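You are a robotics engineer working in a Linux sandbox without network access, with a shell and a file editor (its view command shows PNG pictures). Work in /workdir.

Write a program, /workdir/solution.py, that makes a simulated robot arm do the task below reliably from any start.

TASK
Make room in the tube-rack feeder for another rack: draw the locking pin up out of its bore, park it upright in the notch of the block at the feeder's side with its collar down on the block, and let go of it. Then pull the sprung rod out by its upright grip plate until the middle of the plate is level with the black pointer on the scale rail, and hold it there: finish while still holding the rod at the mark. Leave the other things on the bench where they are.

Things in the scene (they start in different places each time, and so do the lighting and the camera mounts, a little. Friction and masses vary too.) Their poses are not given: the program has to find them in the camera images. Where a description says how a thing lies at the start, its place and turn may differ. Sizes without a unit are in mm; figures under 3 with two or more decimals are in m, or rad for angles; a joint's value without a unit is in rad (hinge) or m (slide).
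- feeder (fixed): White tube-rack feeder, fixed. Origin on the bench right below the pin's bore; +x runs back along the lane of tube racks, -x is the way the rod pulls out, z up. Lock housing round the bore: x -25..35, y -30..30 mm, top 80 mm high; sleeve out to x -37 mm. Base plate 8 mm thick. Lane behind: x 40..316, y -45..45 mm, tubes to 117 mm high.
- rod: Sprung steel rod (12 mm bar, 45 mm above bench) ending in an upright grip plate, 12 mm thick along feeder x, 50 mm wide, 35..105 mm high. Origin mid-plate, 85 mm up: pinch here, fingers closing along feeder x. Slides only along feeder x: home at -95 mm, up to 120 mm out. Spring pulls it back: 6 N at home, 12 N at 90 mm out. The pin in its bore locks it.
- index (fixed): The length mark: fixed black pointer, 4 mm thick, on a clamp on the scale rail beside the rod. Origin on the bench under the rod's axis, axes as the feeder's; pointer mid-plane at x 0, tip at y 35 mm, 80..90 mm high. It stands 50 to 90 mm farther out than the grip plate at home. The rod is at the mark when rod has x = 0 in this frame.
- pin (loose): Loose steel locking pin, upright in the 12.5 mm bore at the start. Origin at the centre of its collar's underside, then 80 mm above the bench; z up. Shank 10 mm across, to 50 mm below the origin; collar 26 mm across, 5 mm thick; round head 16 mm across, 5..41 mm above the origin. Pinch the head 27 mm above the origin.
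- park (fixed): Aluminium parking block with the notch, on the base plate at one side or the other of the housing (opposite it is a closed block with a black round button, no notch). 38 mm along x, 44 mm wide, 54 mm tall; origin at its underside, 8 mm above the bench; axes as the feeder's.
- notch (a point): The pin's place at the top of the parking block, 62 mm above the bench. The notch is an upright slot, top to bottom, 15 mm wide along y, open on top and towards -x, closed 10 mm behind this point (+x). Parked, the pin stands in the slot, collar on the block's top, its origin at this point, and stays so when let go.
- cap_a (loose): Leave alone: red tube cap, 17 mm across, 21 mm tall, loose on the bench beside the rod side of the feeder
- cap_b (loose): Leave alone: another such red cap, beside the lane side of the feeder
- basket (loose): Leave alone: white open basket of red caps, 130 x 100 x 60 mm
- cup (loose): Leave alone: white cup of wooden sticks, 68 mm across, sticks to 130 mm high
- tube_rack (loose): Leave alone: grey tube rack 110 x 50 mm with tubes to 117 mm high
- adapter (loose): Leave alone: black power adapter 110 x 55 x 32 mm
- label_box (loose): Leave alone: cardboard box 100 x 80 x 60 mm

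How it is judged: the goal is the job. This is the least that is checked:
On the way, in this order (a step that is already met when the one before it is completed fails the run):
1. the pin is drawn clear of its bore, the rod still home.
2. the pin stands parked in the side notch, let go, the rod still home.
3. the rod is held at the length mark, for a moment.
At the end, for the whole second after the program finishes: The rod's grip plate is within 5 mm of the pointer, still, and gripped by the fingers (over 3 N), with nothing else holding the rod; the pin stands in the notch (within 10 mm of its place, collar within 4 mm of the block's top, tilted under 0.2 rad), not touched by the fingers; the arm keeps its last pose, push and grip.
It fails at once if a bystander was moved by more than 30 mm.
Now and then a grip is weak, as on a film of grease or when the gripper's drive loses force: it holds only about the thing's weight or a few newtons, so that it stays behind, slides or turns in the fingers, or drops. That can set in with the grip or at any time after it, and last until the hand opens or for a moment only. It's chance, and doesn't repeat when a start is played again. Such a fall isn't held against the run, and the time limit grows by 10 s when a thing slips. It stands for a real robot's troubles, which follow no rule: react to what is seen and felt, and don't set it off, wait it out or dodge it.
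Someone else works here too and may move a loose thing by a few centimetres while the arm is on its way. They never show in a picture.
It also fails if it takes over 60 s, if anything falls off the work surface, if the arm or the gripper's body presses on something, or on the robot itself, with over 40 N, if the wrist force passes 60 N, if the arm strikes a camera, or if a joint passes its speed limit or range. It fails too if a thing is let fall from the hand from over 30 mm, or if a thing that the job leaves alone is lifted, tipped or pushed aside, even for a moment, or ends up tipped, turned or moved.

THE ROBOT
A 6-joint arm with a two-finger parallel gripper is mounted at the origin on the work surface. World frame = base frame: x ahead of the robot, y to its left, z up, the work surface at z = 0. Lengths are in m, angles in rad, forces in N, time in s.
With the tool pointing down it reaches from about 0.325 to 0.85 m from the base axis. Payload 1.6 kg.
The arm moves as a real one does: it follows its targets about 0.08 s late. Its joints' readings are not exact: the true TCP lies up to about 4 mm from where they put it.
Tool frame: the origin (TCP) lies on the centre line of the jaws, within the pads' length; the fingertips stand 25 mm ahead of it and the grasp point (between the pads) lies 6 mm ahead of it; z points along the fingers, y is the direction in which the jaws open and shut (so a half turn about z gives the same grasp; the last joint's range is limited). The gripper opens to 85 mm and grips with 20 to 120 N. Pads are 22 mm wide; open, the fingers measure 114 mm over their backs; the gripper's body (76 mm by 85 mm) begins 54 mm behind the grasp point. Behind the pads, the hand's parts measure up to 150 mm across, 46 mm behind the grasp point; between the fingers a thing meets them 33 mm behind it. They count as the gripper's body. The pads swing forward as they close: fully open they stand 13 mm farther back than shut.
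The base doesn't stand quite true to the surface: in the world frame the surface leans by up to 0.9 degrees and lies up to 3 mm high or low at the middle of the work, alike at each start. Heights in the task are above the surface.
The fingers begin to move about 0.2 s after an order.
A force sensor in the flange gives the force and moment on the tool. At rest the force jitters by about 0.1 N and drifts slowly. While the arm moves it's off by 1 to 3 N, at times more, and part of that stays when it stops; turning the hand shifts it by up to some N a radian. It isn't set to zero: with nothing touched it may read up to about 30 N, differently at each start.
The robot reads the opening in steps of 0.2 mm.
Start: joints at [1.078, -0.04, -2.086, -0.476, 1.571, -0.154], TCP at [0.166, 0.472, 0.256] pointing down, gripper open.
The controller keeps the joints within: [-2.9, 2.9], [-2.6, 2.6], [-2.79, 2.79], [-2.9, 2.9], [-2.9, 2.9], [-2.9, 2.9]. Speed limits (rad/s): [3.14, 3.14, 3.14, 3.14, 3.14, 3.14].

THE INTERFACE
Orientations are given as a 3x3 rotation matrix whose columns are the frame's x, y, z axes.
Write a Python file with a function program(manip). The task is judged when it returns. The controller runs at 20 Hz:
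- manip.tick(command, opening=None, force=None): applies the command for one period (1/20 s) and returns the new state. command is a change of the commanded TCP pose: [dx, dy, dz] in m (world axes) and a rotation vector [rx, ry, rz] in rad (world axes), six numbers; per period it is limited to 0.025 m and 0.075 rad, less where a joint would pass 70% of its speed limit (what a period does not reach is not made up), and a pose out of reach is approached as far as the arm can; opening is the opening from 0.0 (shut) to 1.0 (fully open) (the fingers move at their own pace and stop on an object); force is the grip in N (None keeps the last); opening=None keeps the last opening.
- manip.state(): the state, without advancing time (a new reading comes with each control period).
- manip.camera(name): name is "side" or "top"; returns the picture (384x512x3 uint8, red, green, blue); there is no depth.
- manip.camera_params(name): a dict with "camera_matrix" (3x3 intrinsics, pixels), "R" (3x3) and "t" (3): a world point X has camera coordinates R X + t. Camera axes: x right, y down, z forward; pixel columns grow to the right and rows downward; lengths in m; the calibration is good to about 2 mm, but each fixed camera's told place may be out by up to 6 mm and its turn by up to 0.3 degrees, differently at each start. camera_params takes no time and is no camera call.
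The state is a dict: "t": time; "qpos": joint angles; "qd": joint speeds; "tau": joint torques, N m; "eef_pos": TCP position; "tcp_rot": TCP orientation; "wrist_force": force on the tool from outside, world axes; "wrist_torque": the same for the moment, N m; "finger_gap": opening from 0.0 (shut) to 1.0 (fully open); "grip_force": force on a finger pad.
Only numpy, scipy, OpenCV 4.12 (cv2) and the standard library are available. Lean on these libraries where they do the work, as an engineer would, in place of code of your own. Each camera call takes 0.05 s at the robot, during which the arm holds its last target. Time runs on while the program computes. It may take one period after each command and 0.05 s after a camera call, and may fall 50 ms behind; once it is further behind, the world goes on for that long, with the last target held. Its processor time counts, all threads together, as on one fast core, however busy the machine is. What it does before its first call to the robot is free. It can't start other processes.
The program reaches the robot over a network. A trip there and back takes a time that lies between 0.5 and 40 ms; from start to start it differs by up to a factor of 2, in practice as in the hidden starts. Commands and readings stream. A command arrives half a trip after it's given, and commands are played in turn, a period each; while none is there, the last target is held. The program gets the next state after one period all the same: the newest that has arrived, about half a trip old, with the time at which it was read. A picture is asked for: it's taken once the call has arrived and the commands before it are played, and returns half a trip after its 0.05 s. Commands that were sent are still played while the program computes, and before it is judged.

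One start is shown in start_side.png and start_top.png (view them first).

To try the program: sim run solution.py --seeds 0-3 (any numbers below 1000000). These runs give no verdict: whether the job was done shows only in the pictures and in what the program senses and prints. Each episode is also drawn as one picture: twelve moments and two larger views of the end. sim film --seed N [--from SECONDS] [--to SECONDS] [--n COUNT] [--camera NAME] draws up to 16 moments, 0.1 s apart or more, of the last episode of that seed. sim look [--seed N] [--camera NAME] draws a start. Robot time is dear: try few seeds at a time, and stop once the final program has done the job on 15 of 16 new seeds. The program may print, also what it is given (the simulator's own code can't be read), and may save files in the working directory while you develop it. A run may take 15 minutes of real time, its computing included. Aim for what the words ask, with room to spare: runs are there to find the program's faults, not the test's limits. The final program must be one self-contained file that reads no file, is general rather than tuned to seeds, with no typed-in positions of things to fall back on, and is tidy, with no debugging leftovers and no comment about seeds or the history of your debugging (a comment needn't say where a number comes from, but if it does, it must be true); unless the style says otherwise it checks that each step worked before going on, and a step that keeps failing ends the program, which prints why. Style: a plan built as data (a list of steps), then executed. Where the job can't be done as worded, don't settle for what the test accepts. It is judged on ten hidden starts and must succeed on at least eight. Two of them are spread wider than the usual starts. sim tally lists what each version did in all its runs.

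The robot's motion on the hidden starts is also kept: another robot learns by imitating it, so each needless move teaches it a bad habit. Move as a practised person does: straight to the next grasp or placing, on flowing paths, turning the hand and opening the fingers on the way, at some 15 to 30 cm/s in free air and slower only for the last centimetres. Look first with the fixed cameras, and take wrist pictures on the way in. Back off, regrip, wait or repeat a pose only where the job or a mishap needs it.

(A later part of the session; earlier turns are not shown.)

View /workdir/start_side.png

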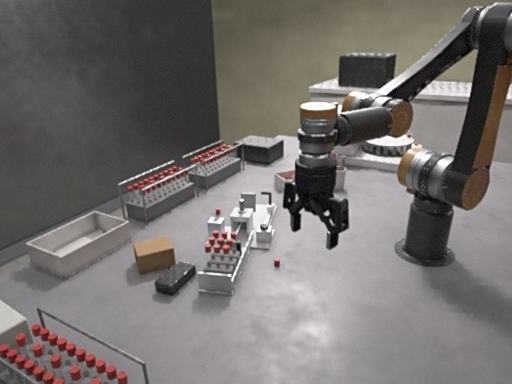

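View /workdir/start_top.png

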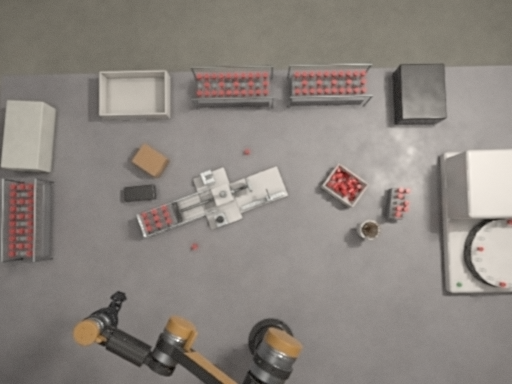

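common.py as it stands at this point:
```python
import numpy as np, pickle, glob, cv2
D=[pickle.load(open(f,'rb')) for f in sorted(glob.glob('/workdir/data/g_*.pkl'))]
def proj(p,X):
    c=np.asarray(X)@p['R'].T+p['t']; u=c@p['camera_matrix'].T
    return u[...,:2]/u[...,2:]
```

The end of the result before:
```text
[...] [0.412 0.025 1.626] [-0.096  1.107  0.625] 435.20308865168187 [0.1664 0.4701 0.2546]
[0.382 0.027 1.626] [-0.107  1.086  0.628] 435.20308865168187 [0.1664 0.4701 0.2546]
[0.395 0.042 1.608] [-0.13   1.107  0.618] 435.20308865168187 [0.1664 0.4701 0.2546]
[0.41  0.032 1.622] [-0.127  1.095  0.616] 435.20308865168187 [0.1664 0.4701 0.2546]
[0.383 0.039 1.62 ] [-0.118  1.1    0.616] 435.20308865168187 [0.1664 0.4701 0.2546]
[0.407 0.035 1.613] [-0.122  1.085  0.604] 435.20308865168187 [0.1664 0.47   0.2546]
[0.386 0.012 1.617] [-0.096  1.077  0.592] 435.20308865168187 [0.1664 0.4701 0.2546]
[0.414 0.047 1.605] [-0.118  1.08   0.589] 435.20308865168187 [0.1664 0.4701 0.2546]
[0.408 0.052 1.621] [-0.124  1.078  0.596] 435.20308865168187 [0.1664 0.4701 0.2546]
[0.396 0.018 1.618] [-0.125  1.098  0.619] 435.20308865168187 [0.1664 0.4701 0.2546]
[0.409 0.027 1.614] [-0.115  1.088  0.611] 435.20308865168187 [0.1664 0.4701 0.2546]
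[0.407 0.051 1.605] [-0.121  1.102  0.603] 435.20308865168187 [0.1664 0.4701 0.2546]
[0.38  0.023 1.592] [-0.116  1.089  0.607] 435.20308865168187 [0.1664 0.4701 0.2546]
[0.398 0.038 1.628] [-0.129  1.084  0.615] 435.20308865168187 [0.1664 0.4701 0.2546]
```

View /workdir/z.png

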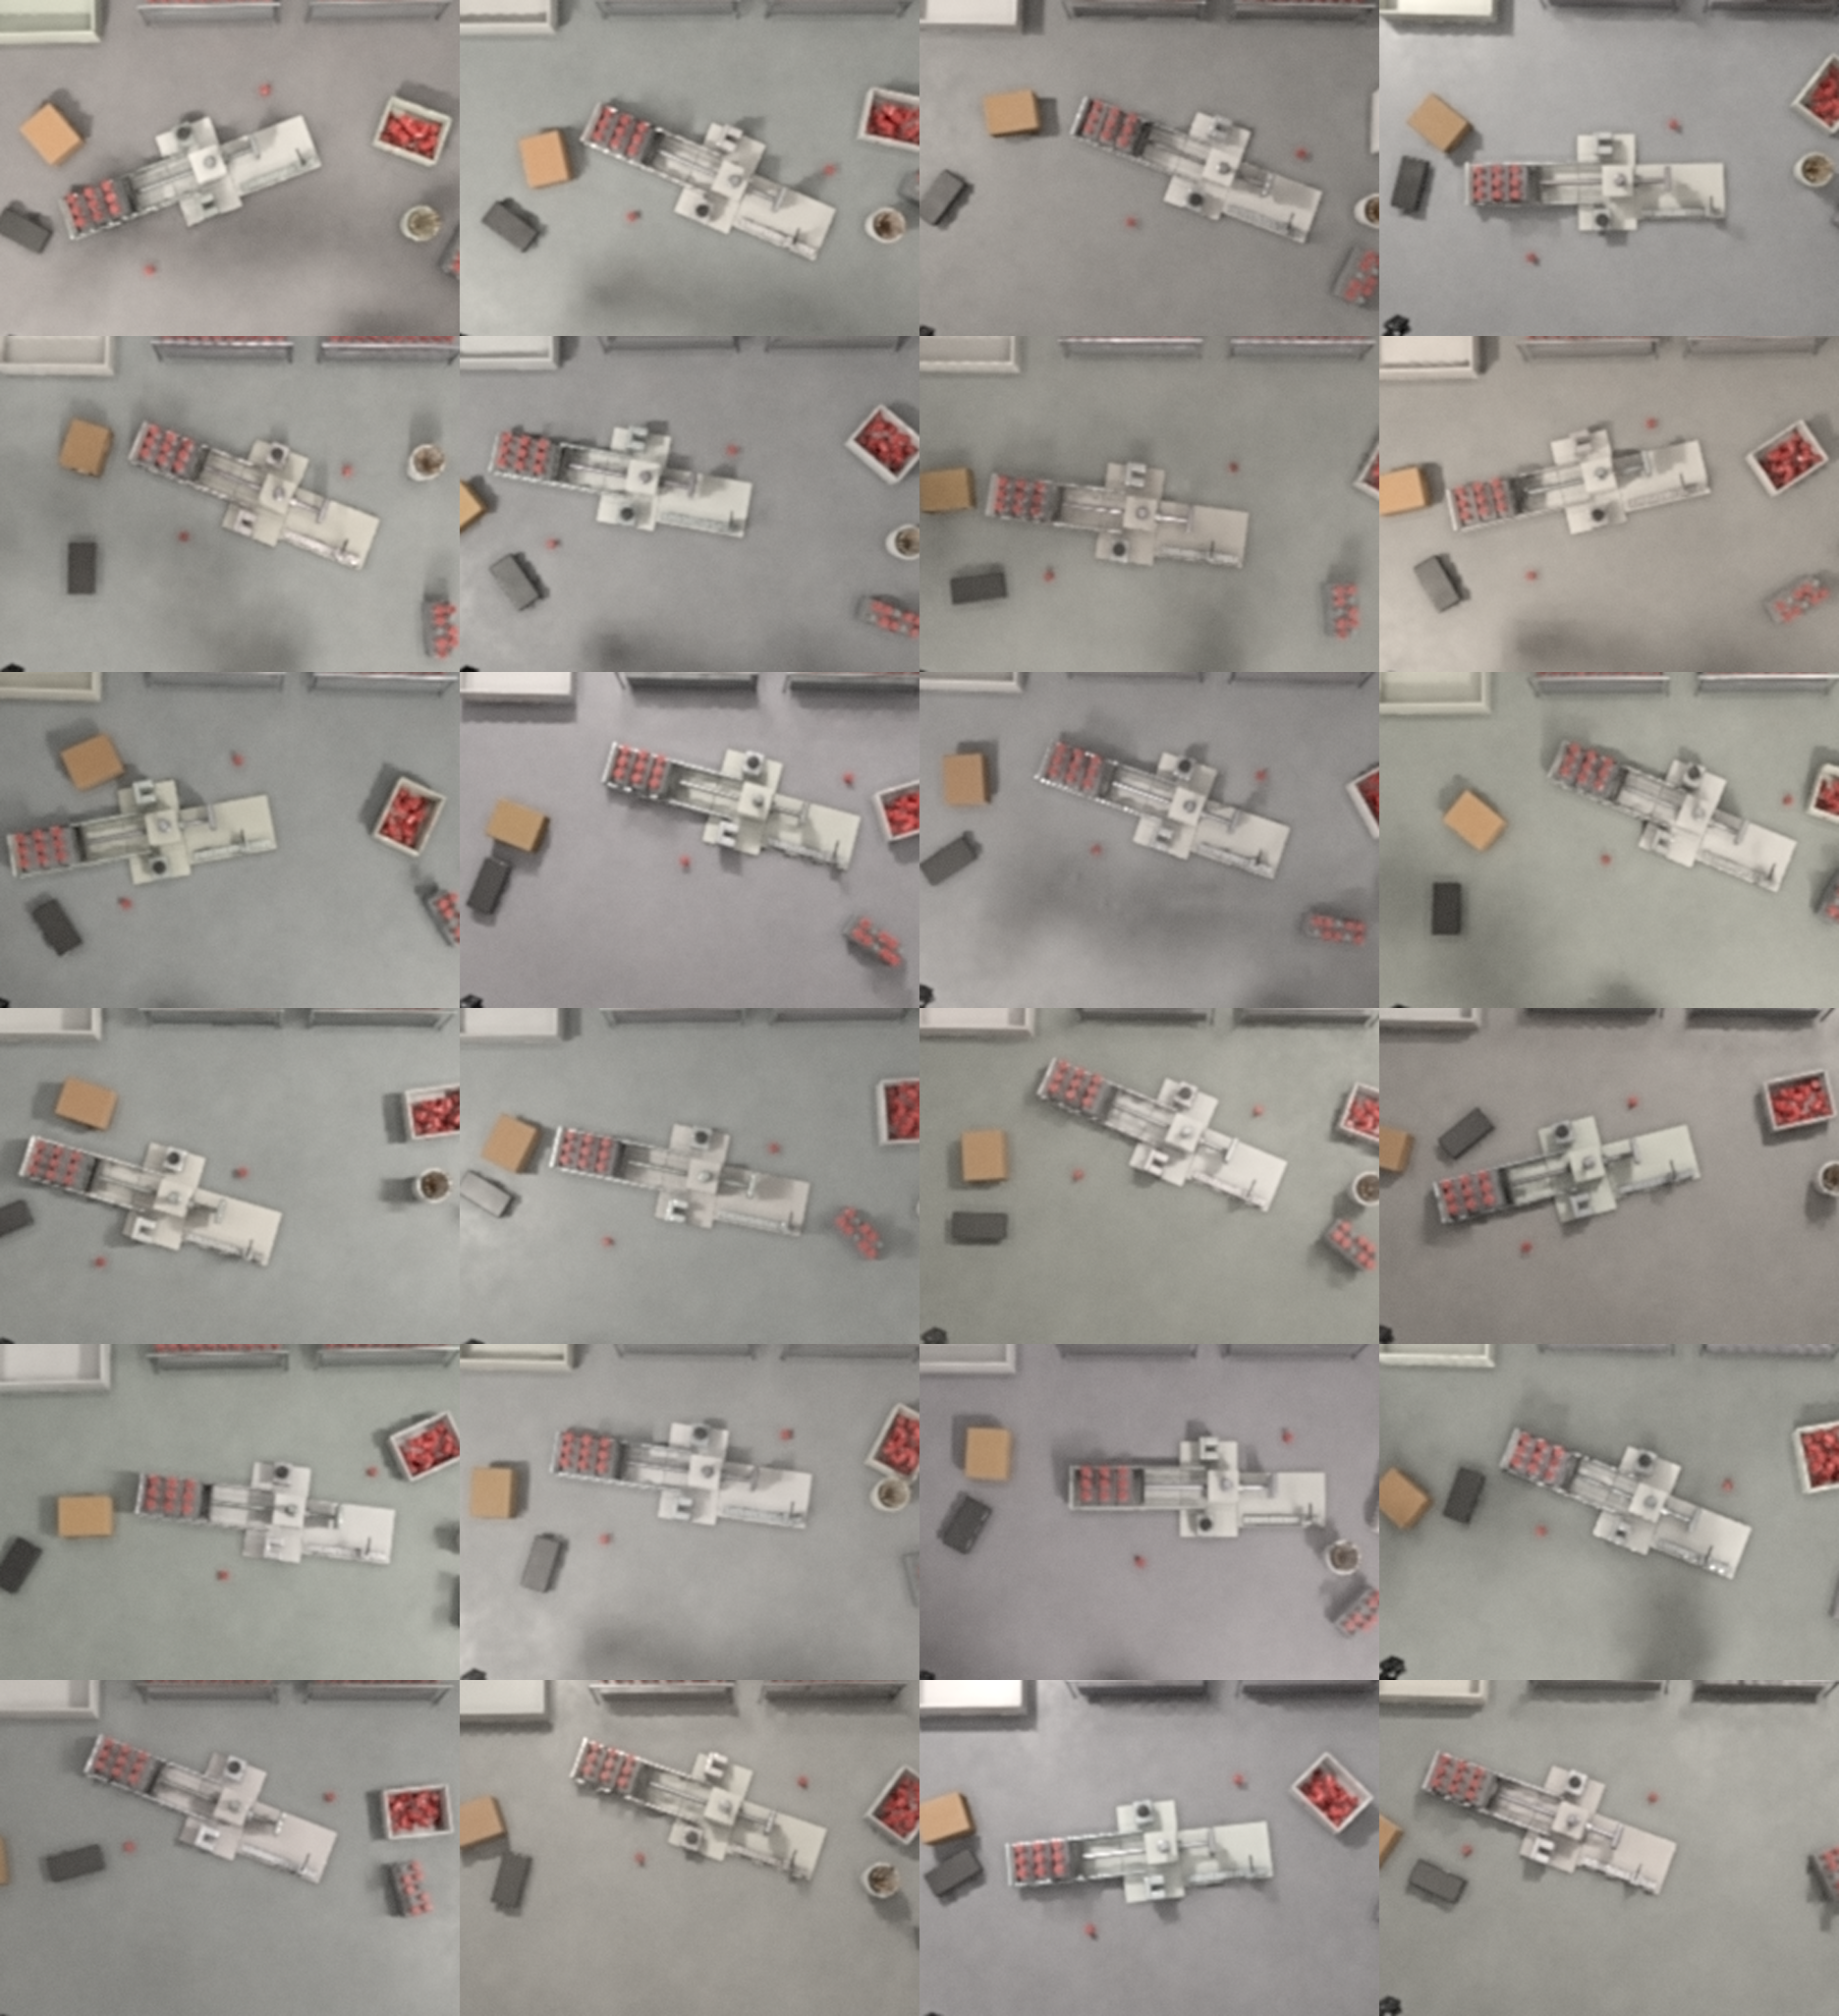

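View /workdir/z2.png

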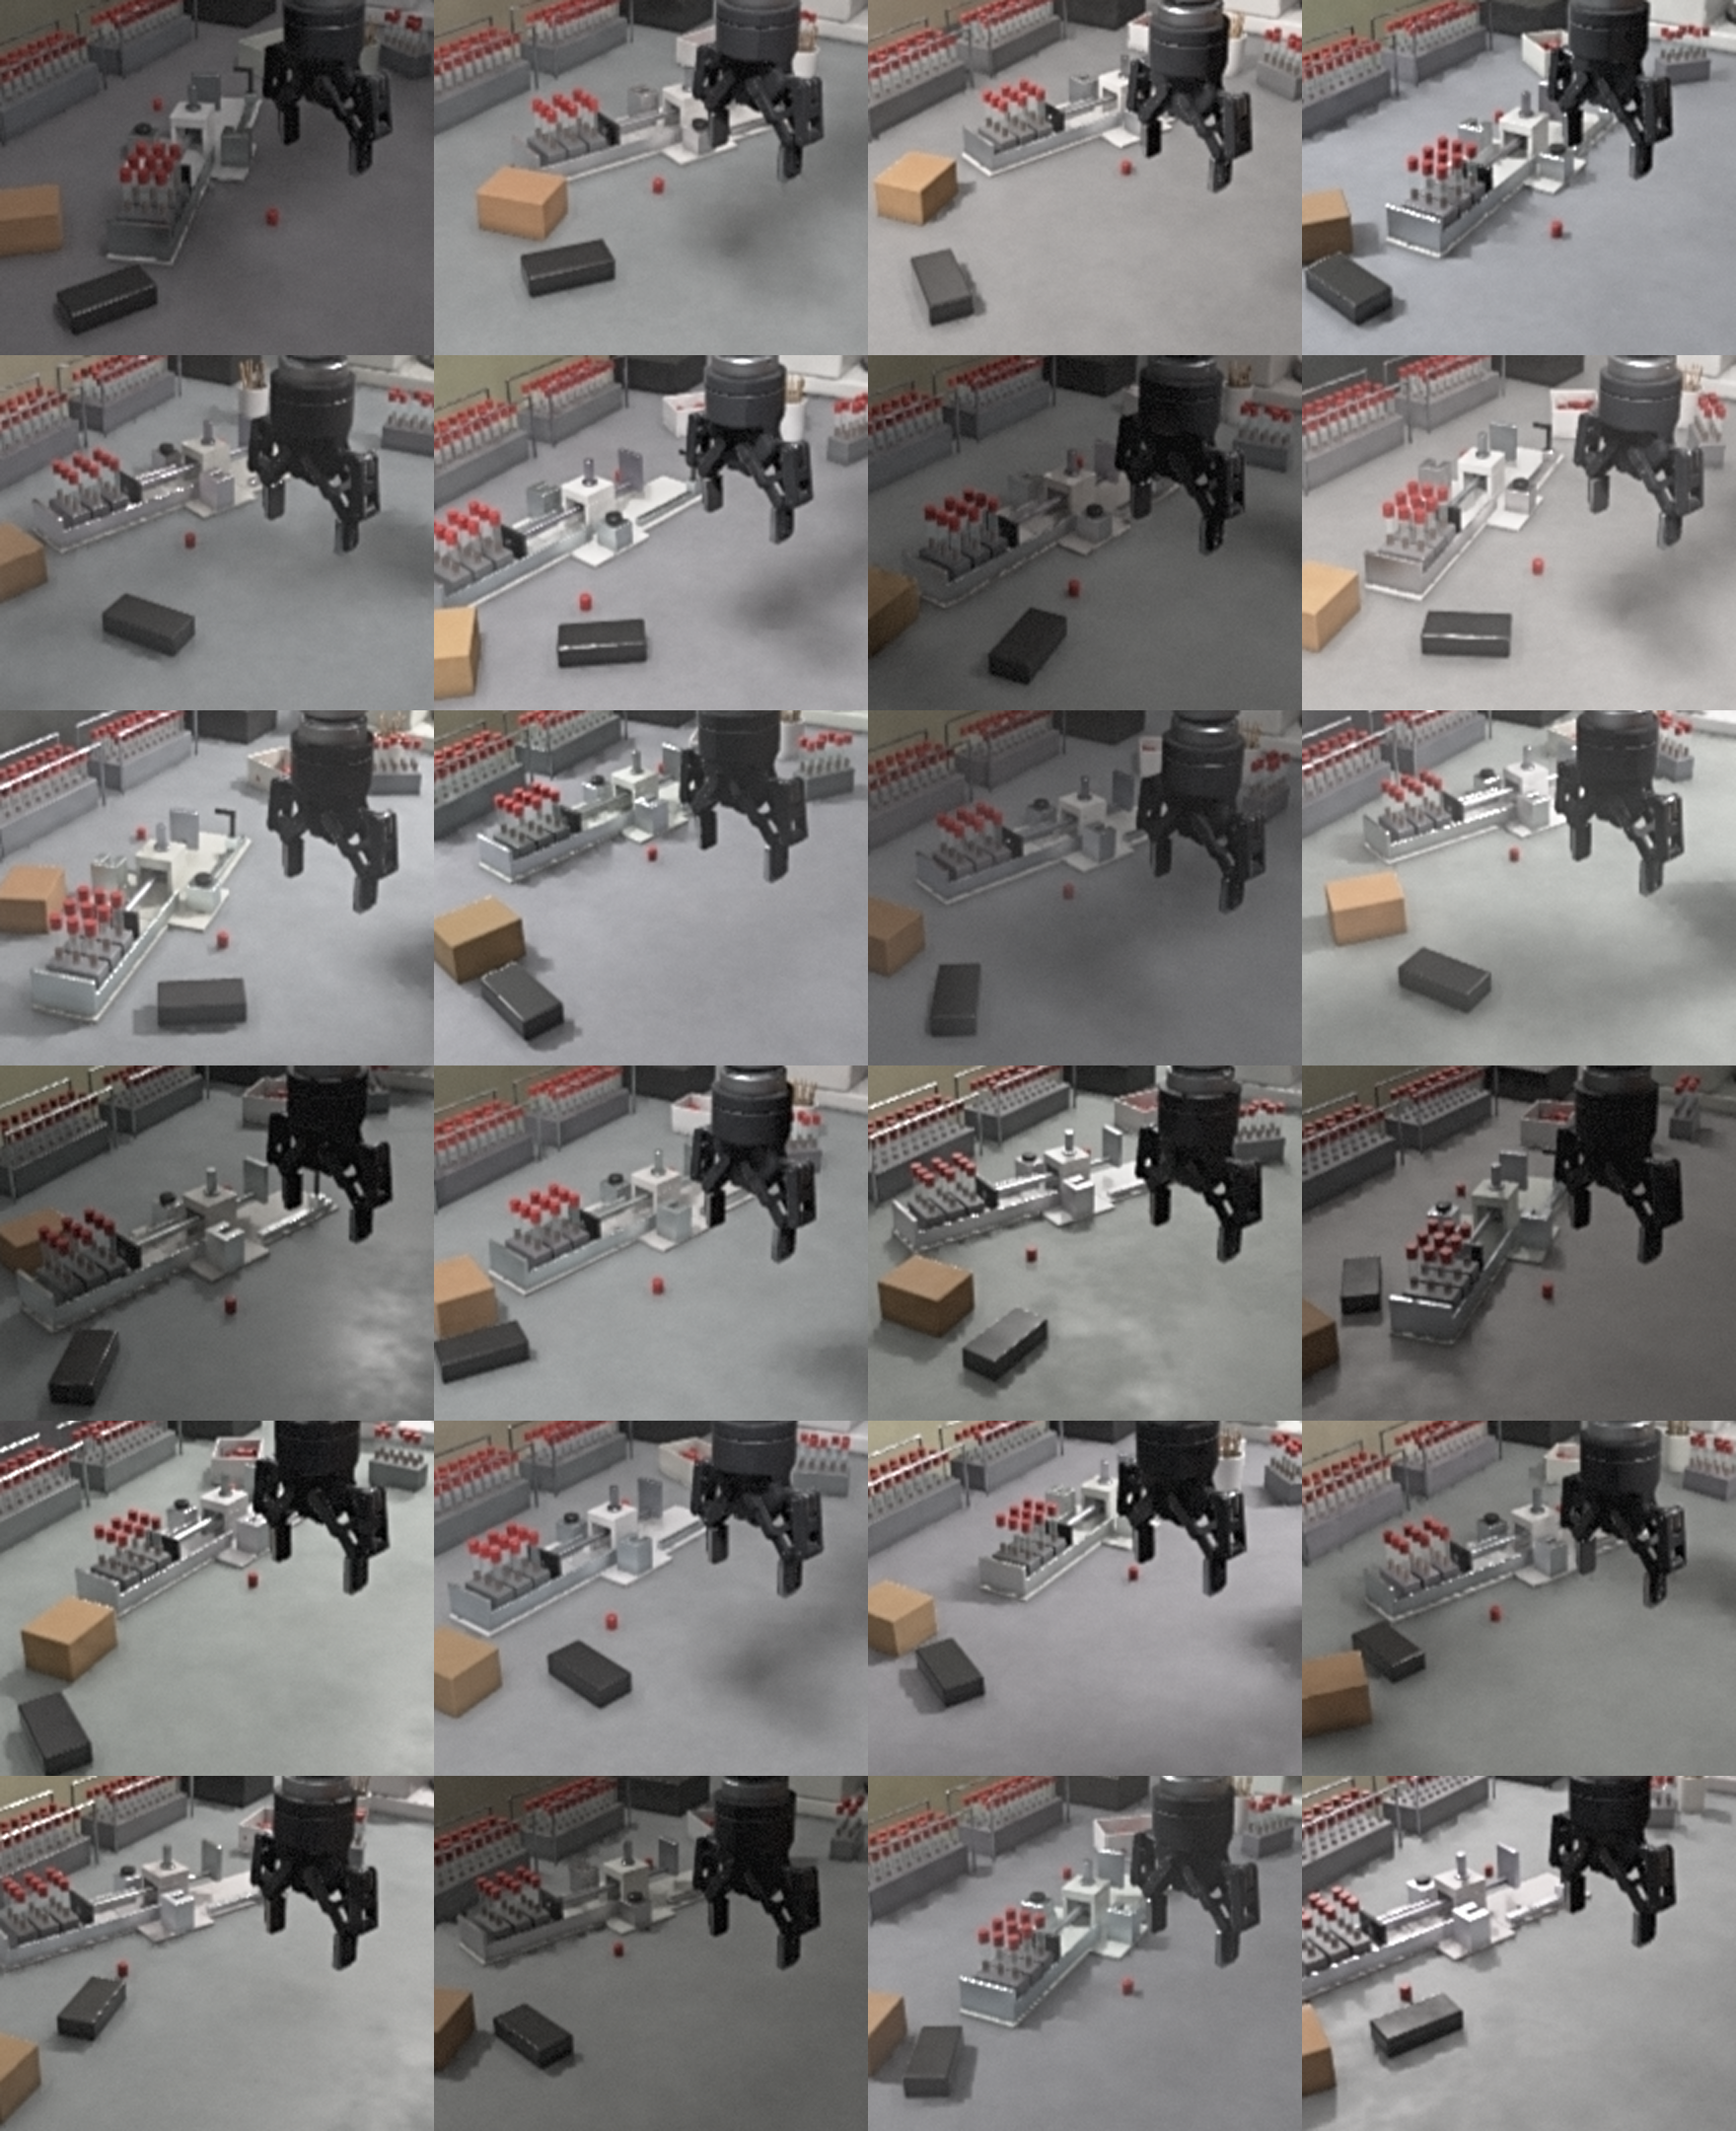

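```bash
cd /workdir; cat >> common.py <<'E'
def Rz(a): c,s=np.cos(a),np.sin(a); return np.array([[c,-s,0],[s,c,0],[0,0,1.]])
def rect(img,p,pose,z,xr,yr,res,interp=cv2.INTER_CUBIC):
    xs=np.arange(xr[0],xr[1],res); ys=np.arange(yr[1],yr[0],-res)
    X,Y=np.meshgrid(xs,ys); P=np.stack([X,Y,np.full_like(X,z)],-1)@Rz(pose[2]).T+[pose[0],pose[1],0]
    u=proj(p,P).astype(np.float32)
    return cv2.remap(img,u[...,0],u[...,1],interp,borderMode=cv2.BORDER_REPLICATE)
E
cat > coarse.py <<'E'
from common import *
res=.004
def tmpl(a):
    T=np.zeros((180,180),np.float32)
    def box(x0,x1,y0,y1,v):
        P=np.array([[x0,y0],[x1,y0],[x1,y1],[x0,y1]])@Rz(a)[:2,:2].T/res
        cv2.fillPoly(T,[np.int32(np.c_[90+P[:,0],90-P[:,1]]*16)],v,shift=4)
    box(-.22,.17,-.05,.05,1);box(-.045,.07,-.1,.1,1);box(.17,.32,-.045,.045,-.5)
    return T
poses=[]
for d in D:
    im=rect(d['top'][0],d['top_p'],(0,0,0),.008,(0.1,1.0),(-.5,.7),res).astype(np.float32)
    g=im[...,1]; g=np.clip(g/np.median(g),.8,1.3)
    best=max(((cv2.minMaxLoc(cv2.matchTemplate(g,tmpl(a),cv2.TM_CCOEFF_NORMED)),a) for a in np.radians(np.arange(50,130,1.))),key=lambda r:r[0][1])
    l=best[0][3]; poses.append((0.1+(l[0]+90)*res,.7-(l[1]+90)*res,best[1])); print(np.round(poses[-1],3),best[0][1])
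poses=np.array(poses)
# align to the mean
xr,yr=(-.26,.35),(-.14,.14)
for it in range(4):
    R=[rect(d['top'][0],d['top_p'],p,.008,xr,yr,.001).astype(np.float32) for d,p in zip(D,poses)]
    R=[r/np.median(r,axis=(0,1)) for r in R]; M=np.mean(R,0)
    for i,r in enumerate(R):
        W=np.eye(2,3,dtype=np.float32)
        mask=np.ones(M.shape[:2],np.uint8); mask[:,400:]=0
        _,W=cv2.findTransformECC(M[...,1].copy(),r[...,1].copy(),W,cv2.MOTION_EUCLIDEAN,(3,30,1e-5),mask,5)
        o=W@[260,140,1]-[260,140]; da=-np.arctan2(W[1,0],W[0,0])
        poses[i,:2]+=Rz(poses[i,2])[:2,:2]@[o[0]*1e-3,-o[1]*1e-3]; poses[i,2]+=da
np.save('poses0.npy',poses)
cv2.imwrite('z.png',cv2.resize(np.clip(M[...,::-1]*150,0,255),None,fx=3,fy=3))
T=[cv2.resize(rect(d['top'][0],d['top_p'],p,.062,(-.24,.1),(-.12,.12),.00075)[...,::-1],None,fx=1,fy=1) for d,p in zip(D,poses)]
cv2.imwrite('z2.png',np.vstack([np.hstack(T[i:i+4]) for i in range(0,24,4)]))
E
python3 coarse.py
```

View /workdir/z.png

View /workdir/z2.png

```text
[0.536 0.14  1.833] 0.4399210512638092
[ 0.5   -0.004  1.047] 0.4357905685901642
[ 0.536 -0.06   1.152] 0.41002535820007324
[0.492 0.048 1.641] 0.28122901916503906
[ 0.528 -0.048  1.1  ] 0.39563116431236267
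[0.564 0.176 1.274] 0.34905117750167847
[0.512 0.092 1.361] 0.24698546528816223
[0.596 0.056 1.693] 0.3189934492111206
[0.544 0.204 1.676] 0.3675497770309448
[ 0.612 -0.036  1.292] 0.34149330854415894
[0.572 0.012 1.169] 0.4706115126609802
[ 0.568 -0.084  1.1  ] 0.358018159866333
[0.484 0.192 1.222] 0.44947734475135803
[0.508 0.064 1.309] 0.287904292345047
[0.604 0.032 1.1  ] 0.4776718020439148
[0.612 0.012 1.955] 0.35394254326820374
[ 0.532 -0.032  1.361] 0.37752214074134827
[0.58  0.076 1.361] 0.34934327006340027
[ 0.564 -0.084  1.484] 0.38605111837387085
[0.528 0.024 1.1  ] 0.39257368445396423
[0.62  0.068 1.134] 0.4405313730239868
[ 0.612 -0.044  1.239] 0.3253628611564636
[0.532 0.072 1.606] 0.3842031955718994
[0.564 0.16  1.152] 0.3518432080745697
[ WARN:0@10.189] global loadsave.cpp:1063 imwrite_ Unsupported depth image for selected encoder is fallbacked to CV_8U.
```

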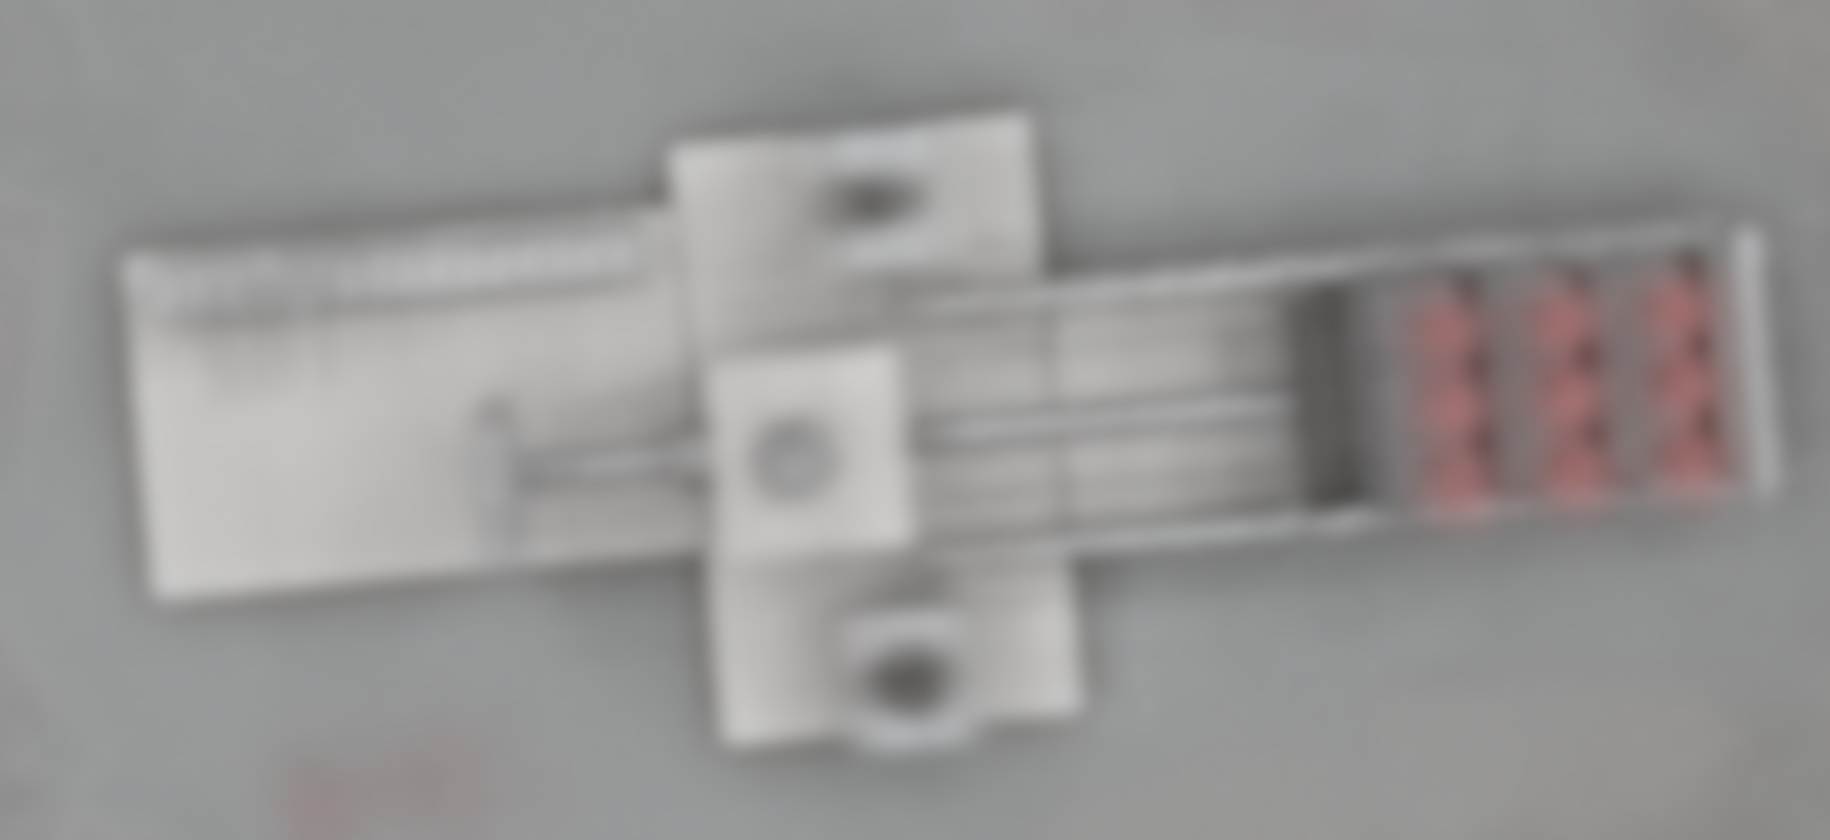

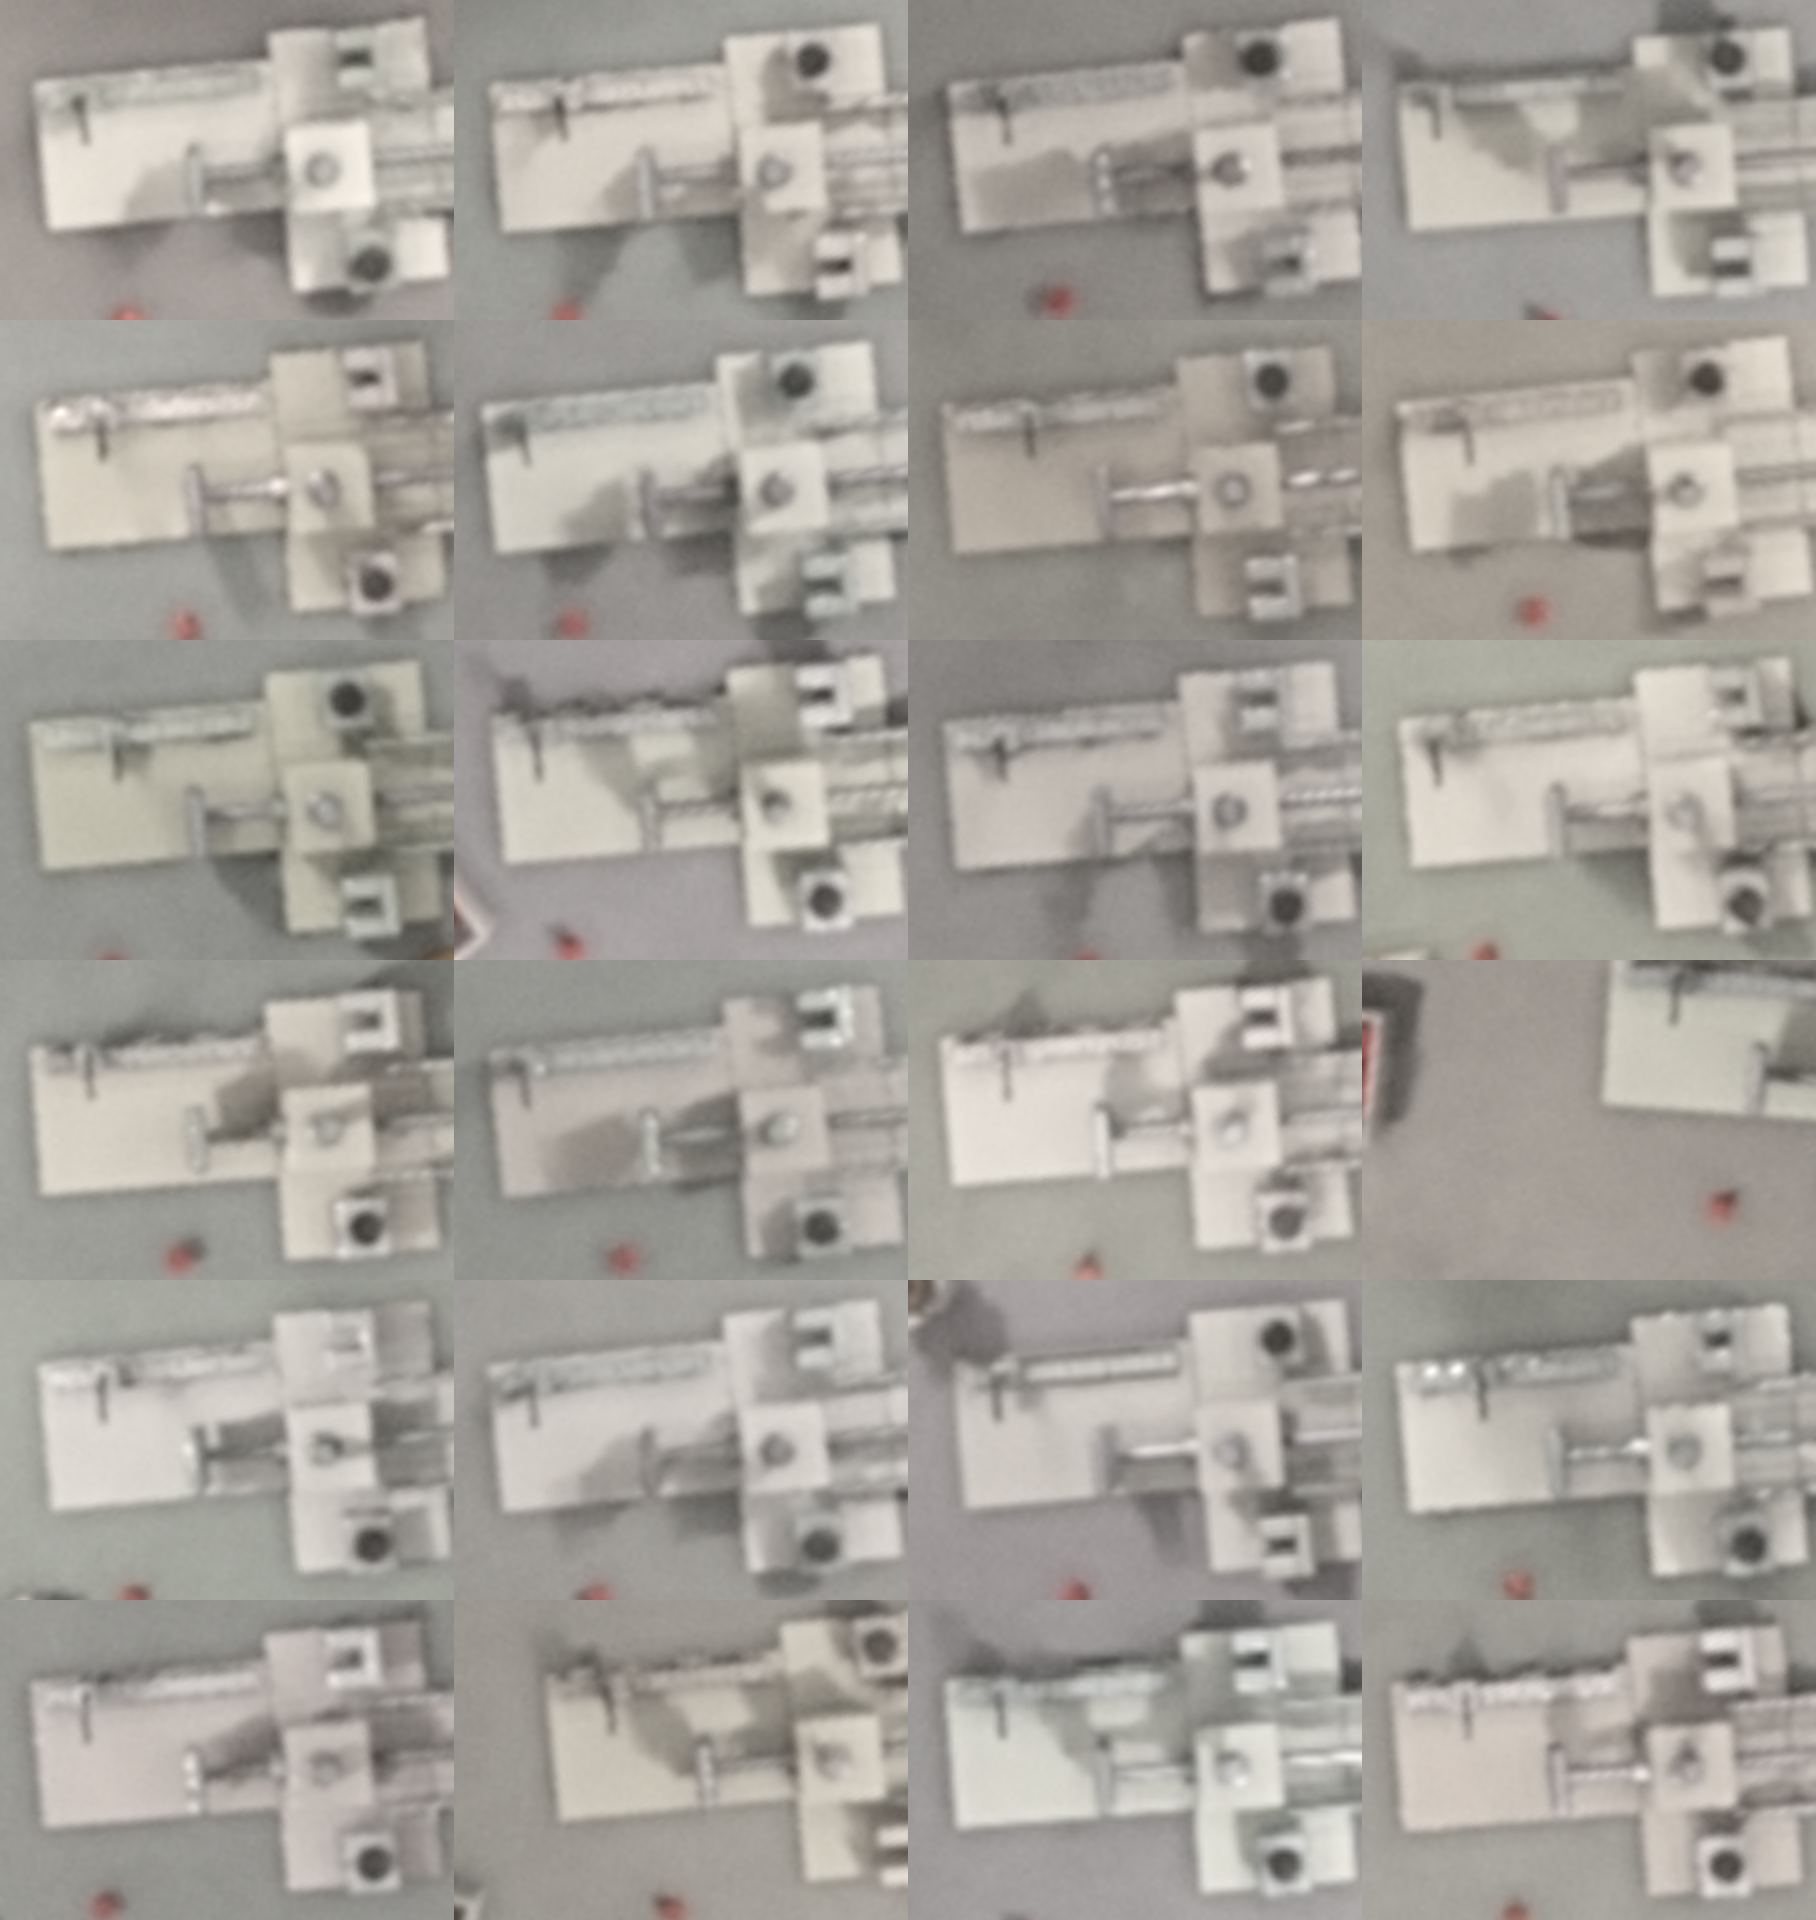

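```bash
cd /workdir; cat > geo.py <<'E'
from common import *
poses=np.load('poses0.npy'); poses[:,2]+=np.radians(4.2)
ok=[i for i in range(24) if i not in (15,21)]
xr,yr=(-.26,.35),(-.13,.13)
out=[]
for z in (.008,.08,.117):
    R=[rect(D[i]['top'][0],D[i]['top_p'],poses[i],z,xr,yr,.001/3).astype(np.float32) for i in ok]
    M=np.mean([r/np.median(r,axis=(0,1)) for r in R],0)
    im=np.clip((M[...,::-1]-.3)*220,0,255).astype(np.uint8).copy()
    for x in range(-250,350,50):
        c=int((x+260)*3); cv2.line(im,(c,0),(c,780),(0,255,255),1); cv2.putText(im,str(x),(c,15),0,.5,(0,0,0))
    for y in range(-100,101,50):
        c=int((130-y)*3); cv2.line(im,(0,c),(1830,c),(0,255,255),1); cv2.putText(im,str(y),(0,c),0,.5,(0,0,0))
    out.append(im)
cv2.imwrite('z.png',np.vstack(out[:2]))
cv2.imwrite('z2.png',out[2])
E
python3 geo.py
```

View /workdir/z.png

View /workdir/z2.png

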